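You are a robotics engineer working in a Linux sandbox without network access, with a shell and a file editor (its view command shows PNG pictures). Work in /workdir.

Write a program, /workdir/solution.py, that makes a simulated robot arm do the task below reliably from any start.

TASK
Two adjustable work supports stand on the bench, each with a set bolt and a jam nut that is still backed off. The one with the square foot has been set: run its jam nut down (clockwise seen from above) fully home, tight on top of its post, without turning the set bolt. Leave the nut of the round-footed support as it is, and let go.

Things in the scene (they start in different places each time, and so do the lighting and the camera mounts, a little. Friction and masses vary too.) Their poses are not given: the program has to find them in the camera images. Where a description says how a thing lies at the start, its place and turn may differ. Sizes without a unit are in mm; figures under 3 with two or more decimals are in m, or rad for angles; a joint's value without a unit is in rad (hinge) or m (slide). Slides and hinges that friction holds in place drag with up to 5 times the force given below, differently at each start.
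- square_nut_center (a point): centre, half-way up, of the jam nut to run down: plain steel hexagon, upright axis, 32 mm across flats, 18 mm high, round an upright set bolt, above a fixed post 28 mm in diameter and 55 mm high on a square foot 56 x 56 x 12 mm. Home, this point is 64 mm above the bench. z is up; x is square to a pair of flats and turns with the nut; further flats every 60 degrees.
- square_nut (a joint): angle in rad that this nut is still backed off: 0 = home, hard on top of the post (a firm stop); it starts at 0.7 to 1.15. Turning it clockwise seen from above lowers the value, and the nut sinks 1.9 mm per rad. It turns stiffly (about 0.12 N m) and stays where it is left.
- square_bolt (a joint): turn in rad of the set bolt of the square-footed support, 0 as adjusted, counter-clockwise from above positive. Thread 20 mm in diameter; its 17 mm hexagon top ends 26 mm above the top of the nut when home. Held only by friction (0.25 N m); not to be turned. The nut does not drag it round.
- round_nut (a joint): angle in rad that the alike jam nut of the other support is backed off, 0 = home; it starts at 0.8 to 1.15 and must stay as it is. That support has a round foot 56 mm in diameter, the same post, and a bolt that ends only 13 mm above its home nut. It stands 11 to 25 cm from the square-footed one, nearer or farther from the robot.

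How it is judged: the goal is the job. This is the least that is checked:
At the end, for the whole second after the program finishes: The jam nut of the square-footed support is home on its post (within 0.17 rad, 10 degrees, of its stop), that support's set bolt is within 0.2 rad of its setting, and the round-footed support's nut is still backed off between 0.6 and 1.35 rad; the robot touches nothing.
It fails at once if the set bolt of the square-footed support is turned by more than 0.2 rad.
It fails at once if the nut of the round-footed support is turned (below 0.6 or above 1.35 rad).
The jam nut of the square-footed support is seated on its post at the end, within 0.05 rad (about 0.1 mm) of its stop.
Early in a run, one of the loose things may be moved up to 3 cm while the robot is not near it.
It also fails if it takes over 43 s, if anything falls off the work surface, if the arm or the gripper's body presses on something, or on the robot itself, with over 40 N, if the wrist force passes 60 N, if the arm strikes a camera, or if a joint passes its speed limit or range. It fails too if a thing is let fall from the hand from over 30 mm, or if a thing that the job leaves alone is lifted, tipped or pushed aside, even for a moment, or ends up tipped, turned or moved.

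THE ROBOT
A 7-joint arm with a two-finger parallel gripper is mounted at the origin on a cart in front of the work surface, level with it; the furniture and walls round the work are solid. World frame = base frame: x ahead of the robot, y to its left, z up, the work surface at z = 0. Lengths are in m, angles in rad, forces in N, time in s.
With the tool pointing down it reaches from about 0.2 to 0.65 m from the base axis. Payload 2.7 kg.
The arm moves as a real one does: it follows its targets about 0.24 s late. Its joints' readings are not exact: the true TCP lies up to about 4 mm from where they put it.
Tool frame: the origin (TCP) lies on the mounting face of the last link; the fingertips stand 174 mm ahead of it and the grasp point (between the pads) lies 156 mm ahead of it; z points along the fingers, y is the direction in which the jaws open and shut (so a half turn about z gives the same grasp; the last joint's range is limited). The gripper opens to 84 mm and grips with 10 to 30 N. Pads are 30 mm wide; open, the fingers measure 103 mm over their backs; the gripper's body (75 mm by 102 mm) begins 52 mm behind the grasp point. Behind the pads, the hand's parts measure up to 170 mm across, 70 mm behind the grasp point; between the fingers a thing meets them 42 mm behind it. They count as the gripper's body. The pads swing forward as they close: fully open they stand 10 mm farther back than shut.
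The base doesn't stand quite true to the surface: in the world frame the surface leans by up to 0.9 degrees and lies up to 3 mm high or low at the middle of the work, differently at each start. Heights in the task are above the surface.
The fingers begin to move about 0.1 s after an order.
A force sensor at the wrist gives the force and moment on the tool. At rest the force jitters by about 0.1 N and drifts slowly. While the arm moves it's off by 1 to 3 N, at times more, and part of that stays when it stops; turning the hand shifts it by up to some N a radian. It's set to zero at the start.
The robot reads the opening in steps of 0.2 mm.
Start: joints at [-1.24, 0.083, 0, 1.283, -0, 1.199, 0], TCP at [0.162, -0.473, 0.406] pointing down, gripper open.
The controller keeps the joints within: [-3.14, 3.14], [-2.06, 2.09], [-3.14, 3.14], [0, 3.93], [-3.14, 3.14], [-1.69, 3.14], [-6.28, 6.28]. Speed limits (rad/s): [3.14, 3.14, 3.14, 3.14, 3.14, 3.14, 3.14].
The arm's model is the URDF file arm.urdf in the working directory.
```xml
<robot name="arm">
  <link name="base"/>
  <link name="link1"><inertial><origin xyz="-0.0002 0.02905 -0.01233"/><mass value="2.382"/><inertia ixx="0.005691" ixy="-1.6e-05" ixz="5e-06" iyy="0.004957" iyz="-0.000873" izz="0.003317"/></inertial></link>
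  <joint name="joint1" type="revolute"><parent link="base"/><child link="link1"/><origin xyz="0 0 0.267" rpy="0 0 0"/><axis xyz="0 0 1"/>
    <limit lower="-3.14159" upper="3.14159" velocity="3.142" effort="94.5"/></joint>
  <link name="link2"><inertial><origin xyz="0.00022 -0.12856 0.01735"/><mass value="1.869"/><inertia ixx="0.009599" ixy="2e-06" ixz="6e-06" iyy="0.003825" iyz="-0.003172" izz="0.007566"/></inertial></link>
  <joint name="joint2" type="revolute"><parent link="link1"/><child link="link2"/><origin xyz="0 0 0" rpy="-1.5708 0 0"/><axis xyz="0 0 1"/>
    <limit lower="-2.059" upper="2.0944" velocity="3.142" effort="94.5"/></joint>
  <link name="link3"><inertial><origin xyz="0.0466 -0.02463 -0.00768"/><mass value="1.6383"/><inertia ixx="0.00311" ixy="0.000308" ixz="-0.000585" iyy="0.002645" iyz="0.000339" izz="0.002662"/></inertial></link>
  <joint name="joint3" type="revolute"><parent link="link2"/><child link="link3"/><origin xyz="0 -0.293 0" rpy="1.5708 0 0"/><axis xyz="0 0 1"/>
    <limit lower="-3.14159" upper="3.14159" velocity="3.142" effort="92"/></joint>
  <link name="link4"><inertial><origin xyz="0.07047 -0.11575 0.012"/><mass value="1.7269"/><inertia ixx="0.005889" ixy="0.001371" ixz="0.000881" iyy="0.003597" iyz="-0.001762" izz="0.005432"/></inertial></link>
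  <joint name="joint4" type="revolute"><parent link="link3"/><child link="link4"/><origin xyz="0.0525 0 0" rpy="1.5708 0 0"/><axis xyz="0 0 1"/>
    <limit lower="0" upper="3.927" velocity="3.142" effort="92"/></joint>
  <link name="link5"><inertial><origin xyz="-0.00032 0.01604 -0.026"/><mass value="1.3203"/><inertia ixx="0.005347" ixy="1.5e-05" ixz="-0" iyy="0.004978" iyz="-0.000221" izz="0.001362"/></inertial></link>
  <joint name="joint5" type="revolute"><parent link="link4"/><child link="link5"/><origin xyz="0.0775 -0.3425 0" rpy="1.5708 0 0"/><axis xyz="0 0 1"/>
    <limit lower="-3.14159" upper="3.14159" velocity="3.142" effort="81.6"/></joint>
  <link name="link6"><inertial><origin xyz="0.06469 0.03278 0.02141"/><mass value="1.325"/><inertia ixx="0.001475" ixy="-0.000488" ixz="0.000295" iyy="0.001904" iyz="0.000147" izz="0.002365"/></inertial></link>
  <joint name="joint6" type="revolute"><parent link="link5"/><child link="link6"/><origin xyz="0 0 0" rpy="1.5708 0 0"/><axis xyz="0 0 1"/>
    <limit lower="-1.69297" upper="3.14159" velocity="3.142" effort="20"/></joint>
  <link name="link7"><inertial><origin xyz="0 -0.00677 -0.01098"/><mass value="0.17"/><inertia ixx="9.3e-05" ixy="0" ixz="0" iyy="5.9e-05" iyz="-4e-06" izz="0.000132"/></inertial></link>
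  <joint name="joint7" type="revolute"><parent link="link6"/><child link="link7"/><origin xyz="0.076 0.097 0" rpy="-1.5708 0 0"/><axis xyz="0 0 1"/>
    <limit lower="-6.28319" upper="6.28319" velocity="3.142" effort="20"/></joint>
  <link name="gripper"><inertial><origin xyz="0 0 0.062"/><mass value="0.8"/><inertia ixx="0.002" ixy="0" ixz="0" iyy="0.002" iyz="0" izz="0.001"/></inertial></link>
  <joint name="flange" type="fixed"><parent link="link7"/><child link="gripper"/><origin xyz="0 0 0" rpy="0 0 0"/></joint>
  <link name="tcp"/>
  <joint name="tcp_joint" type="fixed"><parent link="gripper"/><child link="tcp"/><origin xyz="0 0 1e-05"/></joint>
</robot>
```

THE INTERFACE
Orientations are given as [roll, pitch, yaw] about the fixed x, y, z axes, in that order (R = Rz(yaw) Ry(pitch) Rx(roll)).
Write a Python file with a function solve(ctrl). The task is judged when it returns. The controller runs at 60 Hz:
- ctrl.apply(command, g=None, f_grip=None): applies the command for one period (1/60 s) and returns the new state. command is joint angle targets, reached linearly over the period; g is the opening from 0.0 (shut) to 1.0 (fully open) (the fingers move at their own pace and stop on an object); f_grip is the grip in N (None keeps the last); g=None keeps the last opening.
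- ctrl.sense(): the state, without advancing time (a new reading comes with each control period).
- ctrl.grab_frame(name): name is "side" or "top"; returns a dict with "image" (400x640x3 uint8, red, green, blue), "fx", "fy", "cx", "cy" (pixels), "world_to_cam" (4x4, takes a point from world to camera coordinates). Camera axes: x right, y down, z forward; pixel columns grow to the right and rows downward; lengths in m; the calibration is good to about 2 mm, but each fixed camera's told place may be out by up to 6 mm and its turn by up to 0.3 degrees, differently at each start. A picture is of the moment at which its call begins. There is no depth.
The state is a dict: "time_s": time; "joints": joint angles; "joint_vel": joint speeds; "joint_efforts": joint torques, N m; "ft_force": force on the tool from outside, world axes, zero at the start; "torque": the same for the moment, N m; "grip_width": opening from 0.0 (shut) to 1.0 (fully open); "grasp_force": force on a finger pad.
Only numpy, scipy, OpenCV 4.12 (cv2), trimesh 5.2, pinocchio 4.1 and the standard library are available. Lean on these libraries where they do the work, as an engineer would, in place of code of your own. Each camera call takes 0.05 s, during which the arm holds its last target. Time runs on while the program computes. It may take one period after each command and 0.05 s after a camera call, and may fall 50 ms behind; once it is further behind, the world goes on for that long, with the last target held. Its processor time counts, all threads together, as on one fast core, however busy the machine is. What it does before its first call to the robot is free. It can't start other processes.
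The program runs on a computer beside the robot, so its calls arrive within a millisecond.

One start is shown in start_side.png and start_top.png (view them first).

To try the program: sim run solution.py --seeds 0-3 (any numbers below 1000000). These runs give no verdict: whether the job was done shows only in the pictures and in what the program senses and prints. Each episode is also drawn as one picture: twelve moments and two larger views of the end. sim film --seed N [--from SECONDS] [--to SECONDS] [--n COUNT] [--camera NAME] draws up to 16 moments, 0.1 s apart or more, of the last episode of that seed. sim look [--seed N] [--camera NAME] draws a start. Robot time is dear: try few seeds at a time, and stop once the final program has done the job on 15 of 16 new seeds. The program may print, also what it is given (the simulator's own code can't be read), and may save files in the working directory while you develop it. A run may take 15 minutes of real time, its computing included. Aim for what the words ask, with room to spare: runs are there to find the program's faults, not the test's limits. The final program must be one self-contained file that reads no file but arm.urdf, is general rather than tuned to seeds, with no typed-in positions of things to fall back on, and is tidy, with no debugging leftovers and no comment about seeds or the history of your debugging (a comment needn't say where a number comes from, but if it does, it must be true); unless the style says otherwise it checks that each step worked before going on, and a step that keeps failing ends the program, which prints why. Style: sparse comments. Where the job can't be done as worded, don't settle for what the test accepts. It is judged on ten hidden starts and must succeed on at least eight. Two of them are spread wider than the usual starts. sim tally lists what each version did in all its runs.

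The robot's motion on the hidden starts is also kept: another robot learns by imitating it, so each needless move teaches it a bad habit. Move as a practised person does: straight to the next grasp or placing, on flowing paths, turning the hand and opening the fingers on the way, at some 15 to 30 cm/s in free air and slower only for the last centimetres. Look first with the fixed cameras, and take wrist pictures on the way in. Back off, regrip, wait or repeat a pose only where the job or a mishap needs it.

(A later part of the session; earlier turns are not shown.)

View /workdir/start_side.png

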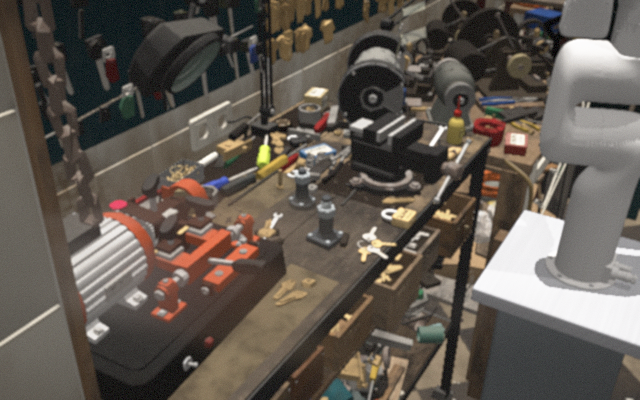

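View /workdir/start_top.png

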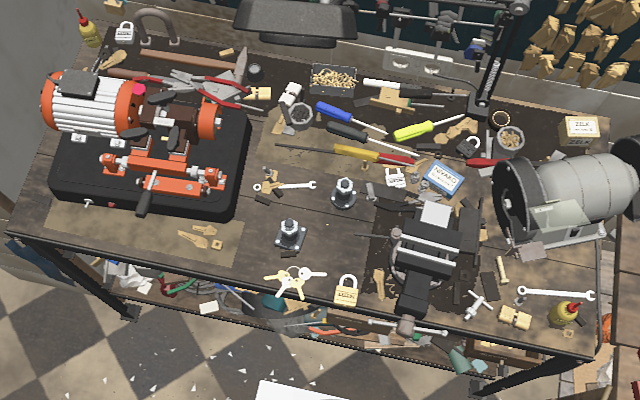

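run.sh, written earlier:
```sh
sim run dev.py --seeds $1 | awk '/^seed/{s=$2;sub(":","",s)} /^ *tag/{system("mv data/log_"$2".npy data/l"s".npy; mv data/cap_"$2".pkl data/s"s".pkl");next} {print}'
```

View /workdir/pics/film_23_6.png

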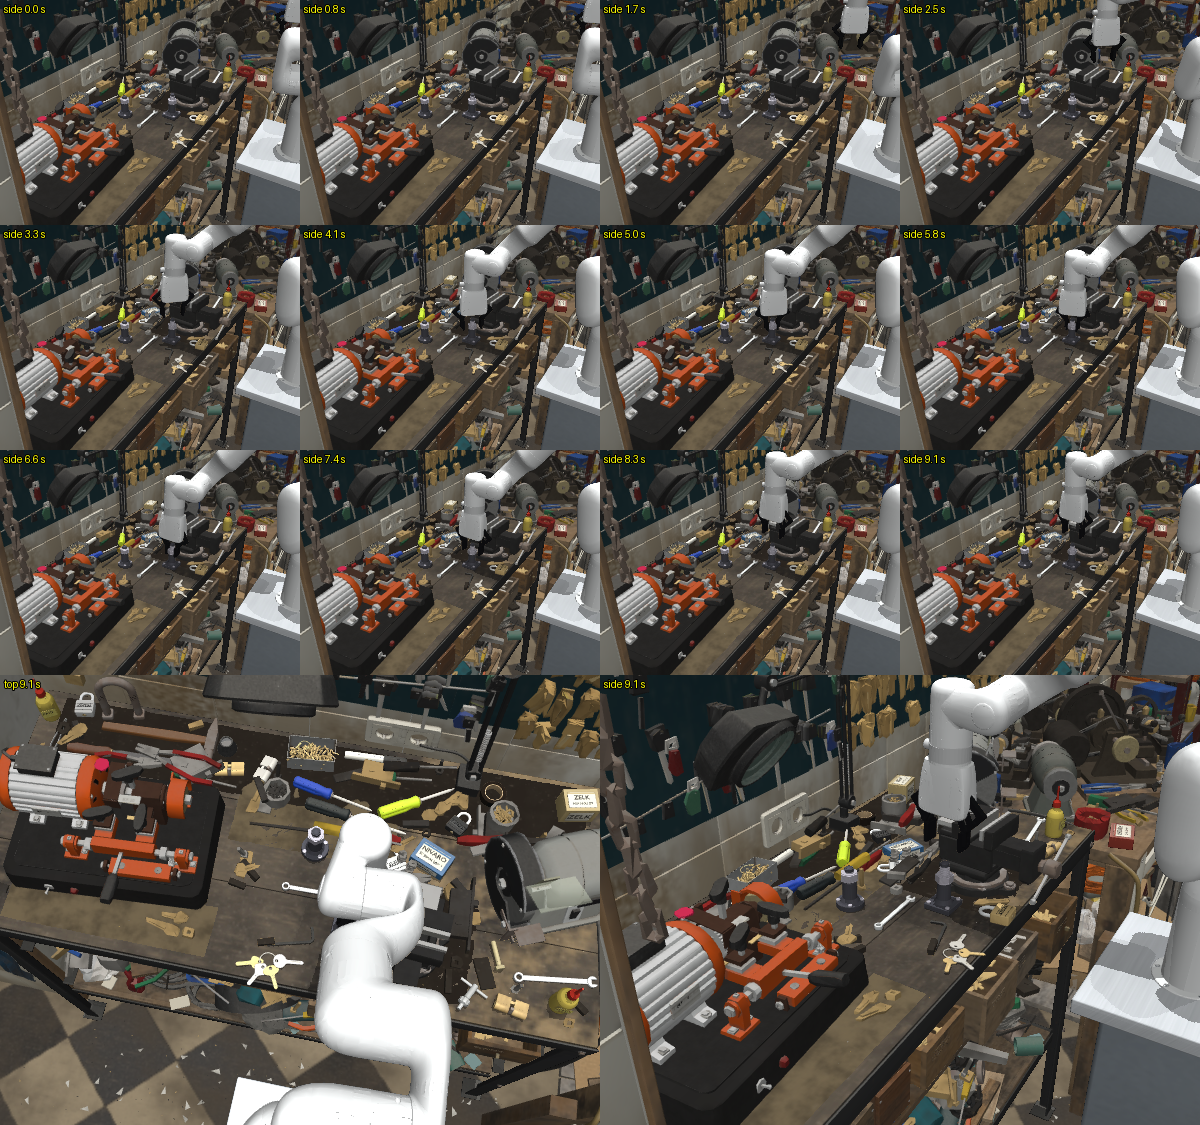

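```bash
cd /workdir; python - <<'E'
import numpy as np
print(np.load('data/l0.npy')[160:180:5,17:].round(2))
s=open('solution.py').read()
for a,b in [('''deque(maxlen=6), np.zeros(6)
''','''deque([np.zeros(6)], maxlen=6), np.zeros(6)
'''),
('''            tool = pin.update''','''            J[:, 2] = 0  # holding joint 3 keeps the elbow up and the shoulder away from its singularity
            tool = pin.update'''),
('''    return np.append(force * [3.5e-4, 3.5e-4, 1.5e-4], 0) * DT
''','''    R = pin.rpy.rpyToMatrix(0, 0, arm.q[0])
    return np.append(R @ (R.T @ force * [3e-4, 7e-4, 1.5e-4]), 0) * DT  # the arm is softest sideways
'''),
('''    for t in np.arange(0, 5, DT):
        arm.step(arm.target + give_way(arm), max(0.024, CLEAR_OPENING - 0.05 * t), 10)
''','''    opening = CLEAR_OPENING
    for _ in range(int(7 / DT)):
        push = np.linalg.norm(arm.wrench()[:2])
        opening = max(GRIP_OPENING, opening - np.interp(push, [2, 4, 14], [0.05, 0.02, 0]) * DT)
        arm.step(arm.target + give_way(arm), opening, 10)
'''),
("> 6 and np.linalg.norm(arm.wrench()[:2]) < 6","> 6 and push < 7"),("turn], 0.024, 25","turn], GRIP_OPENING, 25"),("SEATED_TORQUE = ","GRIP_OPENING = 0.024  # still wider than the bolt\nSEATED_TORQUE = ")]:
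    assert a in s,a
    s=s.replace(a,b)
open('solution.py','w').write(s)
E
inj(){ cat solution.py logw.py > dev.py; cat >> dev.py <<E
_loc=locate_nut;N=[0]
def locate_nut(v):
    c,y=_loc(v);N[0]+=1
    return (c+np.array($2)*1e-3,y+np.radians($3)) if N[0]==1 else (c,y)
E
bash run.sh $1; }
inj 15 "[7,-7,-4]" 0; inj 18 "[-3,9,5]" 15; inj 4 "[0,0,28]" 0;  inj 2 "[0,0,0]" -27; python pl.py 18 4.5 8;python pl.py 2 4.5 10
```

```text
[[-0.93 -0.32  1.19  1.06  0.32  1.21  1.47]
 [-1.01 -0.25  1.33  1.09  0.27  1.17  1.55]
 [-1.19 -0.19  1.56  1.11  0.21  1.12  1.62]
 [-1.35 -0.25  1.73  1.11  0.28  1.08  1.6 ]]
seed 15: ran (10.54 s, 0.33 s of it while the program computed)
  peaks (forces smoothed over 0.04 s; joint_speed as a share of its limit): {'wrist_N': 9.38, 'joint_speed': 0.28}
  printed:
    Nut seated after 1.20 rad
seed 15 drawn, picture: /workdir/pics/film_25_15.png
1 run
seed 18: ran (21.72 s, 0.68 s of it while the program computed)
  peaks (forces smoothed over 0.04 s; joint_speed as a share of its limit): {'wrist_N': 22.04, 'joint_speed': 0.41}
  printed:
    Looking again: the fingers slipped on the nut
    Nut seated after 0.10 rad
seed 18 drawn, picture: /workdir/pics/film_26_18.png
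1 run
seed 4: ran (17.83 s, 0.67 s of it while the program computed)
  peaks (forces smoothed over 0.04 s; joint_speed as a share of its limit): {'wrist_N': 7.15, 'joint_speed': 0.28}
  printed:
    Looking again: the fingers missed the nut
    Nut seated after 1.05 rad
seed 4 drawn, picture: /workdir/pics/film_27_4.png
1 run
seed 2: ran (26.85 s, 0.75 s of it while the program computed)
  peaks (forces smoothed over 0.04 s; joint_speed as a share of its limit): {'wrist_N': 20.49, 'joint_speed': 0.25}
  printed:
    Looking again: the fingers did not settle on the flats of the nut
    Nut seated after 1.06 rad
seed 2 drawn, picture: /workdir/pics/film_28_2.png
1 run
 4.51 | cmd    0.0    0.0  76.1      0 | act   -0.1   -0.0  80.7      0 | F   0.3   0.1   0.4 | M  0.00 -0.00  0.00 | w 66.0 g  0.0
 4.64 | cmd    0.0    0.0  76.1      0 | act   -0.2   -0.0  77.3     -0 | F   0.5   0.0   0.1 | M -0.01  0.00 -0.00 | w 63.9 g  0.0
 4.78 | cmd    0.0    0.0  76.1      0 | act   -0.1   -0.0  76.4     -0 | F  -0.2  -0.3   0.1 | M -0.01  0.00  0.01 | w 57.2 g  0.0
 4.91 | cmd    0.0   -0.0  76.1      0 | act   -0.0   -0.0  76.2      0 | F   0.2  -0.3   0.2 | M -0.00  0.00 -0.00 | w 50.6 g  0.0
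 5.04 | cmd    0.0   -0.0  76.1      0 | act   -0.0   -0.0  76.1     -0 | F  -2.2  -1.5   1.9 | M -0.26  0.36 -0.04 | w 43.9 g  1.2
 5.17 | cmd   -0.2   -0.2  76.2      0 | act   -0.9   -1.2  76.6     -2 | F -12.0  -4.6  10.0 | M -0.91  2.02 -0.23 | w 38.0 g  6.3
 5.31 | cmd   -0.7   -0.5  76.4      0 | act   -1.4   -1.7  76.8     -2 | F -11.8  -4.4   9.3 | M -0.86  2.02 -0.24 | w 36.6 g  6.3
 5.44 | cmd   -1.1   -0.8  76.6      0 | act   -1.7   -1.8  76.8     -2 | F -11.1  -3.9   8.4 | M -0.80  1.84 -0.23 | w 36.3 g  5.8
 5.58 | cmd   -1.5   -1.0  76.8      0 | act   -2.1   -2.0  76.8     -2 | F -10.0  -3.9   7.7 | M -0.73  1.70 -0.21 | w 35.6 g  5.4
 5.71 | cmd   -1.9   -1.3  76.9      0 | act   -2.5   -2.2  76.9     -2 | F  -9.4  -3.8   7.1 | M -0.72  1.63 -0.18 | w 34.8 g  5.2
 5.84 | cmd   -2.3   -1.5  77.0      0 | act   -2.9   -2.5  77.0     -2 | F  -9.7  -3.5   6.8 | M -0.72  1.62 -0.19 | w 33.9 g  5.2
 5.97 | cmd   -2.6   -1.8  77.2      0 | act   -3.1   -2.6  77.1     -2 | F  -8.3  -3.2   5.4 | M -0.58  1.37 -0.18 | w 33.4 g  9.6
 6.11 | cmd   -2.9   -1.9  77.3      0 | act   -3.3   -2.7  77.1     -2 | F  -6.5  -2.3   4.2 | M -0.46  1.07 -0.16 | w 33.4 g  9.7
 6.24 | cmd   -3.2   -2.1  77.3    -12 | act   -3.5   -2.7  77.3     -2 | F  -5.4  -2.1   3.3 | M -0.37  0.85 -0.17 | w 32.4 g 24.8
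 6.38 | cmd   -3.4   -2.2  77.3    -58 | act   -3.6   -2.7  77.3     -7 | F  -4.0  -1.6   2.0 | M -0.25  0.60 -0.02 | w 32.4 g 24.0
 6.51 | cmd   -3.6   -2.4  77.2   -138 | act   -3.5   -2.6  77.3    -34 | F  -1.4  -0.6   0.4 | M -0.04  0.08  0.11 | w 32.4 g 23.5
 6.64 | cmd   -3.7   -2.5  77.0   -225 | act   -3.2   -2.3  77.2    -89 | F   3.0   0.2  -2.4 | M  0.27 -0.67  0.19 | w 32.4 g 23.6
 6.78 | cmd   -3.5   -2.5  76.8   -311 | act   -2.6   -1.9  77.1   -164 | F   6.8   1.6  -4.1 | M  0.42 -1.36  0.25 | w 32.4 g 23.6
 6.91 | cmd   -3.3   -2.4  76.5   -398 | act   -2.1   -1.6  77.1   -246 | F   9.8   2.6  -5.7 | M  0.58 -1.80  0.31 | w 32.3 g 23.7
 7.04 | cmd   -2.8   -2.2  76.2   -485 | act   -1.4   -1.2  77.2   -331 | F  12.1   3.2  -7.5 | M  0.72 -2.20  0.36 | w 32.1 g 24.0
 7.17 | cmd   -2.2   -2.0  75.9   -571 | act   -0.6   -0.9  77.1   -417 | F  15.5   4.2  -7.9 | M  0.82 -2.61  0.42 | w 32.0 g 24.2
 7.31 | cmd   -1.4   -1.7  75.6   -647 | act    0.4   -0.6  77.1   -503 | F  17.6   3.5  -9.1 | M  0.86 -2.98  0.45 | w 32.0 g 24.3
 7.44 | cmd   -0.4   -1.5  75.3   -709 | act    1.5   -0.5  76.9   -585 | F  19.1   4.5  -9.2 | M  0.82 -3.25  0.48 | w 32.0 g 24.5
 7.58 | cmd    0.6   -1.3  75.0   -760 | act    2.6   -0.5  76.8   -656 | F  20.0   3.3  -9.1 | M  0.73 -3.32  0.48 | w 32.0 g 24.6
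 7.71 | cmd    1.8   -1.1  74.7   -806 | act    3.7   -0.6  76.7   -716 | F  19.1   3.6  -8.0 | M  0.63 -3.20  0.45 | w 32.0 g 24.7
 7.84 | cmd    2.9   -1.0  74.5   -853 | act    4.7   -0.7  76.5   -768 | F  17.9   2.4  -6.7 | M  0.50 -2.93  0.43 | w 32.0 g 24.8
 7.97 | cmd    4.1   -0.9  74.3   -900 | act    5.7   -0.8  76.4   -816 | F  16.0   1.5  -5.4 | M  0.39 -2.62  0.40 | w 32.0 g 24.8
 8.11 | cmd    5.3   -0.9  74.1   -946 | act    6.7   -0.5  76.4   -863 | F  14.9   2.6  -4.2 | M  0.47 -2.48  0.55 | w 31.6 g 24.0
 8.24 | cmd    6.4   -0.8  73.9   -993 | act    7.8   -0.1  76.4   -909 | F  14.0   2.5  -3.2 | M  0.53 -2.32  0.60 | w 31.3 g 24.1
 8.38 | cmd    7.6   -0.8  73.8  -1040 | act    8.8    0.3  76.3   -955 | F  13.0   3.0  -2.8 | M  0.55 -2.17  0.66 | w 31.0 g 24.3
 8.51 | cmd    8.8   -0.7  73.6  -1086 | act    9.9    0.6  76.3  -1001 | F  12.2   2.8  -2.1 | M  0.57 -2.02  0.69 | w 31.0 g 24.6
 8.64 | cmd   10.0   -0.6  73.5  -1133 | act   10.9    0.9  76.3  -1048 | F  10.7   3.5  -0.6 | M  0.58 -1.83  0.72 | w 30.8 g 24.9
 8.78 | cmd   11.1   -0.5  73.4  -1180 | act   11.9    1.2  76.2  -1094 | F   9.7   3.6  -0.4 | M  0.56 -1.63  0.72 | w 30.8 g 25.3
 8.91 | cmd   12.3   -0.4  73.3  -1226 | act   13.0    1.4  76.2  -1141 | F   8.5   3.3   0.8 | M  0.54 -1.48  0.77 | w 30.8 g 26.0
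 9.04 | cmd   13.5   -0.3  73.3  -1273 | act   14.6    1.5  76.4  -1189 | F  11.5   3.9  -0.3 | M  0.64 -1.88  0.14 | w 28.3 g 22.4
 9.18 | cmd   15.0    1.4  76.5  -1201 | act   16.0    1.4  76.6  -1231 | F  11.3   3.1  -1.8 | M  0.59 -1.87  0.16 | w 26.9 g 22.4
 9.31 | cmd   15.0    1.4  76.8  -1201 | act   14.4    1.0  75.6  -1219 | F   0.2   0.1   0.4 | M  0.00  0.01 -0.00 | w 45.3 g  0.0
 9.44 | cmd   15.0    1.4  84.7  -1201 | act   14.7    1.2  76.2  -1208 | F  -0.3  -0.2   0.4 | M  0.01 -0.00  0.00 | w 64.9 g  0.0
 9.57 | cmd   15.0    1.4 103.2  -1201 | act   14.6    1.3  80.0  -1203 | F   0.4   0.0  -0.0 | M  0.00  0.01 -0.00 | w 66.0 g  0.0
 9.71 | cmd   15.0    1.4 132.3  -1201 | act   14.5    1.3  91.5  -1202 | F   0.6  -0.5  -0.6 | M  0.00  0.00 -0.00 | w 66.0 g  0.0
 9.84 | cmd   12.0   -2.4 168.6  -1201 | act   14.7    1.3 112.9  -1201 | F   0.2   0.7  -0.0 | M  0.01  0.00 -0.01 | w 66.0 g  0.0
 9.97 | cmd   -0.7  -18.3 199.3  -1201 | act   13.9   -0.1 143.3  -1200 | F   1.3   1.0   0.3 | M  0.03 -0.01 -0.01 | w 66.0 g  0.0
10.11 | cmd  -20.8  -43.6 217.1  -1201 | act    7.3   -8.7 175.8  -1199 | F   0.6   1.2   0.3 | M  0.04 -0.02  0.00 | w 66.0 g  0.0
10.24 | cmd  -43.4  -72.1 224.5  -1201 | act   -6.8  -27.2 201.6  -1199 | F   0.9   0.7   0.5 | M  0.02 -0.01 -0.00 | w 66.0 g  0.0
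10.38 | cmd  -66.5 -101.2 226.3  -1200 | act  -26.2  -52.5 217.0  -1200 | F  -0.5   0.3   0.3 | M  0.02 -0.01  0.01 | w 66.0 g  0.0
10.51 | cmd  -89.6 -130.3 227.7  -1186 | act  -48.2  -80.7 224.0  -1200 | F   0.9  -0.1   0.6 | M  0.01  0.00  0.01 | w 66.0 g  0.0
10.64 | cmd -112.7 -159.4 229.1  -1156 | act  -71.2 -109.6 226.9  -1192 | F  -0.2   0.8   0.1 | M  0.01  0.01  0.01 | w 66.0 g  0.0
10.78 | cmd -135.8 -188.5 230.5  -1113 | act  -94.4 -138.7 228.7  -1173 | F   0.6   0.0   0.0 | M  0.01  0.00  0.00 | w 66.0 g  0.0
10.91 | cmd -158.9 -217.6 231.9  -1056 | act -117.5 -167.9 230.1  -1140 | F   0.8  -0.8  -0.0 | M  0.01  0.01  0.01 | w 66.0 g  0.0
11.04 | cmd -182.0 -246.7 233.3   -989 | act -140.7 -197.0 231.4  -1093 | F   1.1  -0.1  -0.5 | M  0.00 -0.00  0.00 | w 66.0 g  0.0
11.18 | cmd -205.1 -275.8 234.6   -912 | act -163.8 -226.1 232.7  -1035 | F   0.2  -0.6   0.7 | M  0.01 -0.00 -0.00 | w 66.0 g  0.0
11.31 | cmd -228.2 -304.9 236.0   -830 | act -187.0 -255.2 234.0   -966 | F   0.2   0.3   0.6 | M  0.00  0.01 -0.00 | w 66.0 g  0.0
11.44 | cmd -251.3 -334.0 237.4   -745 | act -210.0 -284.3 235.3   -889 | F   0.1   0.2   1.2 | M  0.01 -0.00  0.00 | w 66.0 g  0.0
11.57 | cmd -274.4 -363.1 238.8   -658 | act -233.1 -313.3 236.6   -807 | F   1.3   1.1   1.4 | M  0.01 -0.00  0.00 | w 66.0 g  0.0
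11.71 | cmd -297.6 -392.2 240.2   -575 | act -256.1 -342.4 237.9   -722 | F   0.7   0.5   0.5 | M  0.00  0.00 -0.01 | w 66.0 g  0.0
11.84 | cmd -320.7 -421.3 241.6   -496 | act -279.1 -371.4 239.3   -638 | F  -1.2   0.4  -0.3 | M -0.00  0.01  0.00 | w 66.0 g  0.0
11.97 | cmd -343.8 -450.4 242.9   -425 | act -302.2 -400.4 240.6   -557 | F   0.6   0.6   0.3 | M -0.00  0.00 -0.01 | w 66.0 g  0.0
12.11 | cmd -366.9 -479.6 244.3   -365 | act -325.2 -429.4 242.0   -481 | F   0.6   0.0   0.1 | M  0.00 -0.00  0.00 | w 66.0 g  0.0
12.24 | cmd -390.0 -508.7 245.7   -316 | act -348.3 -458.4 243.4   -414 | F   0.0  -1.0  -0.0 | M -0.00  0.00 -0.00 | w 66.0 g  0.0
12.38 | cmd -413.1 -537.7 247.1   -282 | act -371.3 -487.5 244.9   -357 | F  -0.3   0.1  -0.8 | M -0.00 -0.00 -0.00 | w 66.0 g  0.0
12.51 | cmd -432.8 -562.6 248.3   -264 | act -394.3 -516.5 246.3   -313 | F  -0.2  -0.3  -0.1 | M -0.01  0.01 -0.00 | w 66.0 g  0.0
12.64 | cmd -446.0 -579.2 249.1   -259 | act -416.1 -543.6 247.6   -284 | F  -0.4  -0.4   0.1 | M -0.02  0.02 -0.00 | w 66.0 g  0.0
12.78 | cmd -452.5 -587.4 249.5   -258 | act -433.8 -565.0 248.6   -269 | F   0.0  -0.5  -0.3 | M -0.03  0.02 -0.00 | w 66.0 g  0.0
13.35 | cmd -452.5 -587.4 249.4   -258 | act -453.3 -588.3 249.5   -258 | F   0.1  -0.1   0.2 | M -0.00  0.01 -0.00 | w 66.0 g  0.0
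13.48 | cmd -446.0 -579.1 249.0   -258 | act -452.9 -587.9 249.5   -258 | F  -0.1  -0.1   0.3 | M -0.02  0.02  0.00 | w 66.0 g  0.0
13.62 | cmd -432.8 -562.3 248.0   -256 | act -449.7 -583.7 249.2   -259 | F  -0.1  -0.5   0.6 | M -0.02  0.02 -0.00 | w 66.0 g  0.0
13.75 | cmd -413.1 -537.2 246.5   -250 | act -440.9 -572.7 248.6   -259 | F  -0.9  -0.5   0.3 | M -0.03  0.02  0.00 | w 66.0 g  0.0
13.88 | cmd -390.0 -508.0 244.8   -239 | act -425.7 -553.9 247.5   -255 | F  -0.4  -0.1   0.4 | M -0.02  0.03  0.01 | w 66.0 g  0.0
14.02 | cmd -367.0 -478.7 243.1   -222 | act -405.2 -528.7 246.2   -247 | F   0.2  -0.5   0.5 | M -0.01  0.01  0.01 | w 66.0 g  0.0
14.15 | cmd -344.0 -449.4 241.5   -202 | act -382.8 -500.6 244.6   -233 | F  -0.6  -1.1   0.1 | M -0.01  0.01 -0.00 | w 66.0 g  0.0
14.28 | cmd -320.9 -420.1 239.8   -179 | act -359.9 -471.8 242.9   -216 | F  -0.3  -0.4  -0.0 | M  0.00  0.00  0.00 | w 66.0 g  0.0
14.42 | cmd -297.9 -390.8 238.1   -153 | act -336.9 -442.6 241.2   -195 | F  -0.8  -0.0   0.6 | M -0.01  0.00 -0.01 | w 66.0 g  0.0
14.55 | cmd -274.8 -361.5 236.4   -126 | act -313.9 -413.4 239.5   -172 | F  -0.0  -0.7   1.4 | M -0.01  0.00 -0.00 | w 66.0 g  0.0
14.68 | cmd -251.8 -332.2 234.7    -98 | act -290.9 -384.2 237.7   -146 | F  -0.5   0.0  -0.1 | M -0.00  0.00  0.00 | w 66.0 g  0.0
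14.82 | cmd -228.8 -302.9 233.0    -70 | act -268.0 -355.1 236.0   -118 | F  -0.2   0.1  -0.0 | M -0.00  0.01 -0.00 | w 66.0 g  0.0
14.95 | cmd -205.7 -273.6 231.3    -44 | act -245.0 -325.9 234.3    -91 | F   0.2   0.1  -1.1 | M -0.02 -0.00 -0.00 | w 66.0 g  0.0
15.08 | cmd -182.7 -244.3 229.6    -20 | act -222.0 -296.6 232.7    -64 | F   0.4  -0.8   0.6 | M  0.00  0.00 -0.00 | w 66.0 g  0.0
15.22 | cmd -159.6 -215.0 227.9      1 | act -199.0 -267.4 231.1    -39 | F   0.0  -0.6  -0.2 | M -0.00  0.00 -0.00 | w 66.0 g  0.0
15.35 | cmd -136.6 -185.7 226.2     18 | act -176.0 -238.2 229.4    -16 | F  -0.2  -0.5  -0.1 | M -0.00  0.00 -0.00 | w 66.0 g  0.0
15.48 | cmd -113.6 -156.4 224.5     30 | act -153.0 -208.9 227.8      4 | F  -0.8   0.2   0.7 | M -0.00  0.00  0.00 | w 66.0 g  0.0
15.62 | cmd  -90.5 -127.1 222.8     37 | act -130.0 -179.6 226.2     19 | F   0.1  -0.5  -1.1 | M -0.01  0.00 -0.00 | w 66.0 g  0.0
15.75 | cmd  -67.5  -97.8 221.1     40 | act -106.9 -150.3 224.6     30 | F   1.6  -0.5  -1.4 | M -0.01  0.00  0.00 | w 66.0 g  0.0
15.88 | cmd  -44.6  -68.7 217.0     40 | act  -83.8 -121.0 223.0     36 | F  -0.3  -1.2   0.6 | M -0.01  0.00 -0.01 | w 66.0 g  0.0
16.02 | cmd  -22.9  -41.0 204.9     40 | act  -60.6  -91.7 220.5     39 | F   0.2  -0.7   1.1 | M -0.00 -0.00 -0.00 | w 66.0 g  0.0
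16.15 | cmd   -6.4  -20.1 182.1     40 | act  -38.0  -63.0 213.3     40 | F   0.8   0.0  -0.1 | M  0.00 -0.01 -0.01 | w 66.0 g  0.0
16.28 | cmd    0.8  -10.9 156.0     40 | act  -18.6  -37.7 197.6     41 | F   1.1   0.9   0.3 | M  0.02 -0.02 -0.01 | w 66.0 g  0.0
16.42 | cmd    2.5   -8.8 133.9     40 | act   -6.2  -20.6 174.6     41 | F   0.3   0.5   0.6 | M  0.03 -0.02  0.01 | w 66.0 g  0.0
16.55 | cmd    2.5   -8.7 116.8     40 | act   -0.4  -12.4 150.8     41 | F   1.0  -0.5  -0.0 | M  0.01 -0.01 -0.00 | w 66.0 g  0.0
16.68 | cmd    2.5   -8.7 103.7     40 | act    1.6   -9.7 130.5     40 | F   0.2   0.2  -0.0 | M  0.00 -0.01 -0.01 | w 66.0 g  0.0
16.82 | cmd    2.5   -8.7  93.6     40 | act    2.2   -9.0 114.4     40 | F   0.3  -0.4  -0.7 | M  0.00  0.00 -0.01 | w 66.0 g  0.0
16.95 | cmd    2.5   -8.7  84.3     40 | act    2.4   -8.8 101.9     40 | F  -0.3   0.1   0.1 | M  0.00 -0.00 -0.01 | w 66.0 g  0.0
17.08 | cmd    2.5   -8.7  75.0     40 | act    2.5   -8.8  91.6     40 | F   0.3  -0.5   0.0 | M  0.00 -0.00 -0.00 | w 66.0 g  0.0
17.22 | cmd    2.5   -8.7  70.9     40 | act    2.5   -8.8  82.2     40 | F  -0.0  -0.3   0.1 | M -0.00  0.00 -0.01 | w 66.0 g  0.0
17.35 | cmd    2.5   -8.8  70.9     40 | act    2.3   -8.8  74.8     40 | F   0.1  -0.2   0.1 | M -0.00 -0.00 -0.00 | w 66.0 g  0.0
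17.48 | cmd    2.5   -8.7  70.9     40 | act    2.3   -8.8  71.9     40 | F   0.1  -0.0  -0.0 | M  0.01 -0.00  0.00 | w 63.0 g  0.0
17.62 | cmd    2.5   -8.7  70.9     40 | act    3.0   -8.4  71.8     40 | F   1.5   1.5   2.0 | M  0.18 -0.24 -0.03 | w 56.4 g  0.8
17.75 | cmd    2.6   -8.6  71.0     40 | act    3.8   -8.0  72.6     40 | F   2.1   1.5   3.3 | M  0.30 -0.42 -0.04 | w 49.9 g  1.5
17.88 | cmd    2.7   -8.4  71.1     40 | act    4.3   -7.7  73.3     40 | F   3.0   1.9   4.1 | M  0.36 -0.52 -0.05 | w 44.2 g  1.8
18.02 | cmd    2.7   -8.4  71.2     40 | act    3.7   -8.5  73.6     39 | F  -5.6  -1.8  10.7 | M -0.39  0.97 -0.14 | w 39.8 g  6.0
18.15 | cmd    2.3   -8.7  71.5     40 | act    2.7   -9.7  73.6     38 | F -11.4  -3.8  14.1 | M -0.80  1.96 -0.16 | w 35.1 g  7.6
18.28 | cmd    1.9   -9.0  71.7     40 | act    2.3  -10.1  73.6     37 | F -11.0  -4.2  12.6 | M -0.81  1.86 -0.14 | w 34.3 g  7.0
18.42 | cmd    1.5   -9.3  72.0     40 | act    1.9  -10.4  73.6     37 | F -10.2  -4.2  11.5 | M -0.81  1.74 -0.13 | w 33.7 g  6.1
18.55 | cmd    1.1   -9.5  72.2     40 | act    1.5  -10.6  73.6     38 | F  -9.1  -3.7   9.4 | M -0.72  1.51 -0.11 | w 33.1 g  5.3
< truncated lines 135-159 >
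...  1.73 -0.05 | w 37.7 g  5.3
 6.34 | cmd   -4.0   -1.7  72.0      0 | act   -5.1   -2.0  71.5      0 | F  -9.2  -3.5   7.3 | M -0.60  1.65 -0.04 | w 36.6 g  6.5
 6.51 | cmd   -4.4   -1.9  72.2      0 | act   -5.3   -2.1  71.6      0 | F  -6.9  -2.6   4.5 | M -0.41  1.19 -0.02 | w 36.4 g  9.6
 6.67 | cmd   -4.7   -2.0  72.3      0 | act   -5.5   -2.1  71.6      0 | F  -4.9  -1.8   2.1 | M -0.25  0.81 -0.02 | w 36.4 g  9.8
 6.84 | cmd   -4.9   -2.1  72.3      0 | act   -5.6   -2.2  71.6      0 | F  -3.5  -1.2   0.8 | M -0.15  0.54 -0.01 | w 36.4 g  9.9
 7.01 | cmd   -5.0   -2.1  72.3      0 | act   -5.7   -2.2  71.6      0 | F  -2.4  -0.9  -0.2 | M -0.08  0.36 -0.01 | w 36.3 g 10.0
 7.17 | cmd   -5.2   -2.2  72.3      0 | act   -5.8   -2.3  71.6      0 | F  -1.8  -0.5  -0.9 | M -0.03  0.24  0.00 | w 36.3 g 10.0
 7.34 | cmd   -5.2   -2.2  72.3      0 | act   -5.9   -2.3  71.6      0 | F  -1.9  -0.6  -1.2 | M -0.00  0.16  0.01 | w 36.3 g 10.0
 7.51 | cmd   -5.3   -2.2  72.3      0 | act   -5.9   -2.3  71.6      0 | F  -1.2  -0.5  -1.5 | M  0.02  0.11 -0.00 | w 36.3 g 10.1
 7.67 | cmd   -5.4   -2.2  72.2      0 | act   -5.9   -2.3  71.6      0 | F  -1.0  -0.6  -1.3 | M  0.04  0.07 -0.01 | w 36.3 g 10.1
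 7.84 | cmd   -5.4   -2.3  72.2      0 | act   -5.9   -2.3  71.6      0 | F  -1.3  -0.4  -1.6 | M  0.04  0.05  0.00 | w 36.3 g 10.1
 8.01 | cmd   -5.5   -2.3  72.2      0 | act   -6.0   -2.3  71.6      0 | F  -0.8  -0.2  -1.3 | M  0.04  0.03  0.00 | w 36.3 g 10.1
 8.18 | cmd   -5.5   -2.3  72.1      0 | act   -6.0   -2.3  71.6      0 | F  -0.8  -0.4  -1.4 | M  0.05  0.02  0.00 | w 36.3 g 10.1
 8.34 | cmd   -5.6   -2.3  72.1      0 | act   -6.0   -2.3  71.6      0 | F  -0.8  -0.2  -1.3 | M  0.05  0.01 -0.00 | w 36.3 g 10.1
 8.51 | cmd   -5.6   -2.3  72.1      0 | act   -6.0   -2.3  71.6      0 | F  -0.8  -0.4  -1.5 | M  0.05  0.01 -0.01 | w 36.3 g 10.1
 8.68 | cmd   -5.6   -2.3  72.0      0 | act   -6.0   -2.3  71.6      0 | F  -0.5  -0.1  -1.1 | M  0.06  0.00  0.00 | w 36.3 g 10.1
 8.84 | cmd   -5.6   -2.3  72.0      0 | act   -6.0   -2.3  71.6      0 | F  -0.6  -0.2  -0.8 | M  0.05  0.00 -0.01 | w 36.3 g 10.1
 9.01 | cmd   -5.7   -2.3  72.0      0 | act   -6.0   -2.3  71.6      0 | F  -0.7  -0.1  -1.0 | M  0.05 -0.00  0.01 | w 36.3 g 10.1
 9.18 | cmd   -5.7   -2.4  72.0      0 | act   -6.0   -2.3  71.6      0 | F  -0.5  -0.1  -1.0 | M  0.06 -0.00 -0.01 | w 36.3 g 10.1
 9.34 | cmd   -5.7   -2.4  71.9      0 | act   -6.0   -2.3  71.6      0 | F  -0.5  -0.1  -0.9 | M  0.06 -0.01  0.00 | w 36.3 g 10.1
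 9.51 | cmd   -5.8   -2.4  71.9      0 | act   -6.0   -2.3  71.6      0 | F  -0.3  -0.2  -0.7 | M  0.07 -0.01 -0.00 | w 36.3 g 10.1
 9.68 | cmd   -5.8   -2.4  71.9      0 | act   -6.1   -2.3  71.6      0 | F  -0.7   0.2  -0.7 | M  0.07 -0.02  0.01 | w 36.3 g 10.1
 9.84 | cmd   -5.8   -2.4  71.9      0 | act   -6.1   -2.3  71.6      0 | F  -0.5  -0.4  -0.7 | M  0.06 -0.02 -0.00 | w 36.3 g 10.1
10.01 | cmd   -5.8   -2.4  71.8      0 | act   -6.1   -2.3  71.6      0 | F  -0.4  -0.1  -0.8 | M  0.07 -0.03 -0.00 | w 36.3 g 10.1
10.18 | cmd   -5.8   -2.4  71.8      0 | act   -6.1   -2.3  71.6      0 | F  -0.4   0.2  -0.7 | M  0.07 -0.04 -0.01 | w 36.3 g 10.1
10.34 | cmd   -5.9   -2.4  71.8      0 | act   -6.1   -2.3  71.6      0 | F  -0.6  -0.2  -0.4 | M  0.07 -0.04 -0.00 | w 36.3 g 10.1
10.51 | cmd   -5.9   -2.4  71.8      0 | act   -6.1   -2.3  71.6      0 | F  -0.2  -0.1  -0.5 | M  0.07 -0.03  0.00 | w 36.3 g 10.1
10.68 | cmd   -5.9   -2.4  71.8      0 | act   -6.1   -2.3  71.6      0 | F  -0.1  -0.1  -0.7 | M  0.08 -0.04  0.01 | w 36.3 g 10.1
10.84 | cmd   -5.9   -2.4  71.8      0 | act   -6.1   -2.3  71.6      0 | F  -0.4  -0.2  -0.6 | M  0.08 -0.05  0.00 | w 36.3 g 10.1
11.01 | cmd   -5.9   -2.4  71.8      0 | act   -6.1   -2.3  71.6      0 | F  -0.4  -0.1  -0.3 | M  0.07 -0.05 -0.00 | w 36.3 g 10.1
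11.18 | cmd   -5.9   -2.4  71.7      0 | act   -6.1   -2.3  71.6      0 | F  -0.4  -0.2  -0.5 | M  0.08 -0.04  0.00 | w 36.3 g 10.1
11.34 | cmd   -6.0   -2.4  71.7      0 | act   -6.1   -2.3  71.6      0 | F  -0.4  -0.1  -0.7 | M  0.07 -0.04  0.01 | w 36.3 g 10.1
11.51 | cmd   -6.0   -2.4  71.7      0 | act   -6.1   -2.3  71.6      0 | F  -0.4  -0.1  -0.3 | M  0.08 -0.05  0.00 | w 36.3 g 10.1
11.68 | cmd   -6.1   -2.3  71.6      0 | act   -6.1   -2.3  71.6      0 | F  -0.5  -0.3  -0.2 | M  0.07 -0.06 -0.00 | w 36.3 g 10.2
11.84 | cmd   -6.1   -2.3  76.9      0 | act   -6.1   -2.4  71.6      0 | F   0.4  -0.2  -0.0 | M  0.00  0.00  0.01 | w 59.8 g  0.0
12.01 | cmd   -6.1   -2.3  98.4      0 | act   -6.4   -2.5  75.4      0 | F   0.2  -0.4  -0.2 | M  0.01  0.00  0.01 | w 66.0 g  0.0
12.18 | cmd   -6.1   -2.4 136.3      0 | act   -6.5   -2.5  91.2      0 | F   0.5   0.1  -1.2 | M  0.00  0.00  0.01 | w 66.0 g  0.0
12.34 | cmd  -11.8  -13.9 180.4      0 | act   -6.3   -2.7 122.5      0 | F   0.5  -0.0  -0.3 | M  0.02 -0.00  0.01 | w 66.0 g  0.0
12.51 | cmd  -27.5  -45.8 209.2      0 | act   -9.5  -10.3 163.3      2 | F   1.0  -0.7   0.3 | M  0.04 -0.02  0.00 | w 66.0 g  0.0
12.68 | cmd  -47.3  -86.2 220.2      0 | act  -21.1  -35.0 196.8      2 | F   0.3   0.2   0.9 | M  0.02 -0.01  0.00 | w 66.0 g  0.0
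12.84 | cmd  -67.8 -127.8 222.8      0 | act  -38.6  -71.7 214.8      1 | F   1.0   1.4   0.6 | M  0.01  0.00  0.00 | w 66.0 g  0.0
13.01 | cmd  -88.2 -169.4 224.9     -0 | act  -58.5 -112.4 221.6      1 | F   0.4   0.3  -0.3 | M  0.00  0.00  0.00 | w 66.0 g  0.0
13.18 | cmd -108.7 -211.1 227.0     -1 | act  -78.9 -154.0 224.5      0 | F   0.4  -0.4  -0.2 | M  0.01 -0.01  0.00 | w 66.0 g  0.0
13.34 | cmd -129.2 -252.7 229.0     -3 | act  -99.4 -195.6 226.6     -1 | F   0.4  -0.2  -0.9 | M  0.00  0.00 -0.00 | w 66.0 g  0.0
13.51 | cmd -149.6 -294.4 231.1     -4 | act -119.8 -237.3 228.6     -2 | F   0.7   0.3   0.2 | M  0.00 -0.00  0.00 | w 66.0 g  0.0
13.68 | cmd -170.1 -336.0 233.2     -6 | act -140.2 -278.8 230.5     -4 | F   0.6  -0.6  -0.3 | M  0.00  0.00  0.01 | w 66.0 g  0.0
13.84 | cmd -190.6 -377.7 235.2     -8 | act -160.5 -320.3 232.5     -6 | F   0.3  -0.9  -0.1 | M  0.01 -0.00 -0.00 | w 66.0 g  0.0
14.01 | cmd -211.1 -419.3 237.3    -11 | act -180.9 -361.8 234.5     -8 | F  -0.5  -1.1   0.1 | M  0.01 -0.00  0.01 | w 66.0 g  0.0
14.18 | cmd -231.5 -461.0 239.4    -13 | act -201.3 -403.3 236.6    -10 | F   0.6  -0.1   0.3 | M  0.00 -0.00  0.00 | w 66.0 g  0.0
14.34 | cmd -252.0 -502.6 241.5    -14 | act -221.7 -444.8 238.8    -12 | F   0.8   0.3  -1.3 | M  0.01  0.00  0.00 | w 66.0 g  0.0
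14.51 | cmd -272.5 -544.3 243.5    -16 | act -242.1 -486.3 240.9    -14 | F   0.1  -0.5  -0.6 | M  0.01 -0.01  0.00 | w 66.0 g  0.0
14.68 | cmd -292.9 -585.9 245.6    -17 | act -262.6 -527.8 243.1    -16 | F   0.5   0.5   0.3 | M -0.00 -0.00  0.00 | w 66.0 g  0.0
14.84 | cmd -312.4 -625.6 247.6    -18 | act -283.1 -569.5 245.4    -17 | F   0.1  -0.1  -0.5 | M -0.00  0.00  0.00 | w 66.0 g  0.0
15.01 | cmd -325.5 -652.2 248.9    -18 | act -303.0 -609.4 247.4    -18 | F  -0.4  -0.9   0.3 | M -0.01  0.01  0.00 | w 66.0 g  0.0
15.18 | cmd -331.4 -664.1 249.5    -18 | act -318.8 -640.2 248.6    -19 | F  -0.6   0.2  -0.3 | M -0.03  0.01  0.00 | w 66.0 g  0.0
15.78 | cmd -329.9 -661.1 249.3    -18 | act -331.6 -664.6 249.5    -18 | F   0.2  -0.1   0.1 | M -0.00  0.00 -0.00 | w 66.0 g  0.0
15.95 | cmd -321.0 -643.4 248.4    -16 | act -330.4 -661.9 249.3    -19 | F   0.5  -0.7   0.2 | M -0.02  0.01 -0.00 | w 66.0 g  0.0
16.12 | cmd -304.8 -610.9 246.7     -7 | act -323.8 -648.9 248.7    -18 | F  -0.6  -0.6  -0.1 | M -0.03  0.01  0.00 | w 66.0 g  0.0
16.28 | cmd -284.1 -569.5 244.6     16 | act -310.0 -622.2 247.5    -11 | F   0.5  -0.7   0.1 | M -0.02  0.01  0.00 | w 66.0 g  0.0
16.45 | cmd -263.4 -527.9 242.4     50 | act -290.7 -585.1 245.8      8 | F  -0.0  -0.6  -0.6 | M -0.00  0.00  0.01 | w 66.0 g  0.0
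16.62 | cmd -242.7 -486.4 240.3     94 | act -270.1 -544.5 243.8     38 | F  -0.4  -0.0  -0.7 | M  0.00  0.00  0.00 | w 66.0 g  0.0
16.78 | cmd -222.0 -444.8 238.1    145 | act -249.3 -503.1 241.6     78 | F  -0.8  -0.9  -0.5 | M  0.01 -0.00  0.00 | w 66.0 g  0.0
16.95 | cmd -201.2 -403.3 236.0    200 | act -228.6 -461.7 239.4    125 | F   0.8  -0.5   0.2 | M  0.01 -0.00  0.01 | w 66.0 g  0.0
17.12 | cmd -180.5 -361.8 233.8    256 | act -207.9 -420.3 237.1    178 | F   0.2   1.0  -0.4 | M  0.00  0.00 -0.00 | w 66.0 g  0.0
17.28 | cmd -159.8 -320.2 231.7    311 | act -187.2 -378.9 234.9    234 | F   0.4   0.0   0.6 | M -0.01 -0.01 -0.00 | w 66.0 g  0.0
17.45 | cmd -139.1 -278.7 229.6    362 | act -166.5 -337.6 232.6    289 | F   0.5   0.1  -1.2 | M  0.00 -0.00  0.01 | w 66.0 g  0.0
17.62 | cmd -118.3 -237.1 227.4    405 | act -145.9 -296.2 230.5    341 | F   0.6  -0.6   1.2 | M  0.00  0.00  0.00 | w 66.0 g  0.0
17.78 | cmd  -97.6 -195.6 225.3    438 | act -125.2 -254.8 228.5    386 | F  -0.5  -0.2  -0.7 | M -0.01 -0.01 -0.00 | w 66.0 g  0.0
17.95 | cmd  -76.9 -154.0 223.1    460 | act -104.6 -213.4 226.5    423 | F  -0.0  -0.3  -0.0 | M  0.00 -0.01 -0.00 | w 66.0 g  0.0
18.12 | cmd  -56.1 -112.5 221.0    469 | act  -83.9 -171.9 224.4    449 | F   1.0   0.1  -0.0 | M -0.00 -0.00 -0.01 | w 66.0 g  0.0
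18.28 | cmd  -35.5  -71.1 216.9    469 | act  -63.3 -130.3 222.4    463 | F   0.6   0.1   0.2 | M -0.00 -0.00  0.00 | w 66.0 g  0.0
18.45 | cmd  -16.1  -32.2 201.3    469 | act  -42.5  -88.8 218.9    468 | F   0.7   0.8   0.2 | M -0.01 -0.00  0.00 | w 66.0 g  0.0
18.62 | cmd   -3.7   -7.3 170.6    469 | act  -22.7  -49.1 207.2    470 | F  -0.2  -0.3   0.5 | M  0.02 -0.01  0.01 | w 66.0 g  0.0
18.78 | cmd   -0.2   -0.3 140.3    469 | act   -8.4  -19.0 182.3    471 | F   1.4   1.2   0.4 | M  0.03 -0.01 -0.00 | w 66.0 g  0.0
18.95 | cmd    0.0    0.0 117.7    469 | act   -2.3   -4.9 152.4    471 | F   0.7   0.8  -0.5 | M  0.01 -0.01 -0.01 | w 66.0 g  0.0
19.12 | cmd    0.0    0.0 101.4    469 | act   -0.5   -1.0 127.3    470 | F   0.7  -0.5   0.2 | M  0.01 -0.00 -0.00 | w 66.0 g  0.0
19.28 | cmd    0.0    0.0  89.3    469 | act   -0.2   -0.2 108.5    470 | F   0.2  -0.3  -0.1 | M -0.01  0.00  0.00 | w 66.0 g  0.0
19.45 | cmd    0.0    0.0  77.7    469 | act   -0.0   -0.0  94.5    469 | F   0.3   0.1  -0.2 | M  0.00 -0.01 -0.00 | w 66.0 g  0.0
19.62 | cmd    0.0    0.0  70.1    469 | act    0.0    0.0  82.4    469 | F  -0.2  -0.6  -0.2 | M -0.01 -0.00 -0.00 | w 66.0 g  0.0
19.78 | cmd   -0.0    0.0  70.1    469 | act   -0.2   -0.0  73.6    469 | F  -0.2   0.1   0.1 | M -0.00  0.00  0.00 | w 66.0 g  0.0
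19.95 | cmd   -0.0    0.1  70.1    469 | act   -0.2   -0.0  70.8    469 | F   0.2   0.3  -0.1 | M -0.00  0.00  0.00 | w 60.6 g  0.0
20.12 | cmd   -0.0    0.1  70.2    469 | act   -0.1    0.0  70.3    469 | F   0.1   0.4   0.3 | M  0.00 -0.01 -0.00 | w 52.2 g  0.0
20.28 | cmd   -0.1    0.0  70.2    469 | act   -0.5   -0.7  70.3    469 | F  -8.2  -5.8  10.1 | M -1.08  1.48  0.03 | w 44.2 g  4.9
20.45 | cmd   -0.6   -0.5  70.5    469 | act   -1.2   -1.8  70.7    467 | F -11.4  -7.1  12.5 | M -1.33  2.04  0.02 | w 40.5 g  6.6
20.62 | cmd   -1.0   -1.0  70.8    469 | act   -1.5   -2.1  70.7    468 | F  -9.3  -6.1   9.6 | M -1.13  1.66  0.02 | w 40.4 g  5.6
20.78 | cmd   -1.4   -1.4  71.0    469 | act   -1.9   -2.4  70.8    468 | F  -8.5  -5.7   8.1 | M -1.03  1.48  0.04 | w 39.6 g  5.1
20.95 | cmd   -1.8   -1.8  71.2    469 | act   -2.3   -2.9  70.9    468 | F  -8.2  -5.8   8.0 | M -1.03  1.46  0.03 | w 38.3 g  5.0
21.12 | cmd   -2.2   -2.3  71.4    469 | act   -2.8   -3.3  71.1    468 | F  -8.4  -5.6   7.9 | M -1.03  1.45  0.03 | w 37.0 g  5.0
21.28 | cmd   -2.5   -2.7  71.6    469 | act   -3.2   -3.8  71.2    468 | F  -8.6  -5.6   7.6 | M -1.03  1.47  0.04 | w 35.6 g  5.1
21.45 | cmd   -2.9   -3.1  71.8    469 | act   -3.6   -4.3  71.3    468 | F  -8.6  -6.0   7.4 | M -1.03  1.44  0.04 | w 34.3 g  5.1
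21.62 | cmd   -3.3   -3.5  72.0    469 | act   -4.0   -4.7  71.4    468 | F  -8.4  -5.6   7.1 | M -1.03  1.43  0.05 | w 33.1 g  5.1
21.78 | cmd   -3.6   -4.0  72.2    469 | act   -4.4   -5.1  71.5    468 | F  -7.7  -5.2   5.9 | M -0.91  1.27  0.05 | w 32.0 g  7.8
21.95 | cmd   -3.9   -4.3  72.3    469 | act   -4.6   -5.3  71.6    468 | F  -5.4  -3.9   3.2 | M -0.67  0.86  0.06 | w 32.0 g  9.7
22.12 | cmd   -4.1   -4.7  72.3    444 | act   -4.7   -5.3  71.7    468 | F  -4.0  -3.1   1.9 | M -0.48  0.58  0.12 | w 31.3 g 24.8
22.28 | cmd   -4.3   -4.9  72.2    364 | act   -4.8   -5.4  71.7    449 | F  -3.0  -2.2   0.7 | M -0.31  0.32  0.12 | w 31.3 g 24.7
22.45 | cmd   -4.5   -5.2  72.0    256 | act   -4.9   -5.5  71.6    388 | F  -1.9  -1.4  -0.9 | M -0.15  0.08  0.13 | w 31.3 g 24.7
22.62 | cmd   -4.6   -5.4  71.8    147 | act   -4.9   -5.6  71.4    294 | F  -0.4  -1.1  -1.5 | M -0.04 -0.11  0.13 | w 31.3 g 24.7
22.78 | cmd   -4.8   -5.6  71.5     39 | act   -4.9   -5.6  71.2    190 | F  -0.6  -0.2  -2.1 | M  0.06 -0.26  0.13 | w 31.3 g 24.8
22.95 | cmd   -4.9   -5.7  71.2    -69 | act   -5.0   -5.7  71.0     82 | F   0.9   0.5  -3.5 | M  0.11 -0.38  0.13 | w 31.3 g 24.8
23.12 | cmd   -5.0   -5.8  71.0   -169 | act   -5.0   -5.7  70.8    -26 | F   1.1   0.3  -3.2 | M  0.14 -0.46  0.14 | w 31.3 g 24.8
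23.28 | cmd   -5.1   -5.8  70.7   -246 | act   -5.0   -5.8  70.6   -127 | F   1.3   0.8  -2.9 | M  0.15 -0.49  0.13 | w 31.3 g 24.8
23.45 | cmd   -5.1   -5.8  70.5   -308 | act   -5.0   -5.8  70.4   -212 | F   1.8   0.7  -2.6 | M  0.14 -0.47  0.14 | w 31.3 g 24.8
23.62 | cmd   -5.1   -5.8  70.4   -366 | act   -5.0   -5.8  70.3   -280 | F   1.9   0.7  -2.3 | M  0.13 -0.43  0.14 | w 31.3 g 24.9
23.78 | cmd   -5.0   -5.8  70.2   -424 | act   -5.0   -5.7  70.1   -341 | F   1.4   0.6  -1.6 | M  0.12 -0.37  0.13 | w 31.3 g 24.9
23.95 | cmd   -5.0   -5.8  70.0   -483 | act   -5.0   -5.7  70.0   -400 | F   1.0   0.4  -1.7 | M  0.11 -0.32  0.14 | w 31.3 g 24.9
24.12 | cmd   -5.0   -5.8  69.9   -541 | act   -4.9   -5.7  69.9   -459 | F   1.4   0.6  -1.5 | M  0.11 -0.27  0.14 | w 31.3 g 25.0
24.28 | cmd   -5.0   -5.7  69.7   -599 | act   -4.9   -5.7  69.8   -517 | F   0.9   0.2  -1.4 | M  0.11 -0.24  0.13 | w 31.3 g 25.0
24.45 | cmd   -4.9   -5.8  69.7   -598 | act   -4.9   -5.6  69.8   -571 | F   1.0  -0.9  -0.4 | M -0.09 -0.24  1.08 | w 31.3 g 29.1
24.62 | cmd   -4.9   -5.9  69.7   -600 | act   -4.9   -5.5  69.7   -588 | F   0.9  -1.3  -0.0 | M -0.20 -0.23  1.44 | w 31.3 g 31.1
24.78 | cmd   -4.9   -5.9  69.7   -600 | act   -5.0   -5.6  69.6   -596 | F  -0.2   0.2   0.3 | M  0.01  0.02 -0.00 | w 37.4 g  0.0
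24.95 | cmd   -4.9   -5.9  76.1   -600 | act   -4.9   -5.9  69.7   -600 | F   0.0   0.4   0.6 | M  0.01  0.01  0.00 | w 62.2 g  0.0
25.12 | cmd   -4.9   -5.9  98.4   -600 | act   -5.2   -6.0  74.2   -600 | F  -0.2   0.2  -0.5 | M  0.02  0.00  0.00 | w 66.0 g  0.0
25.28 | cmd   -4.9   -5.9 129.3   -600 | act   -5.2   -6.0  90.9   -600 | F  -0.4   0.1  -0.5 | M  0.01 -0.00 -0.00 | w 66.0 g  0.0
25.45 | cmd   -4.9   -5.9 146.8   -600 | act   -4.6   -5.8 117.4   -600 | F  -0.5  -0.1  -0.6 | M  0.01 -0.00 -0.00 | w 66.0 g  0.0
```

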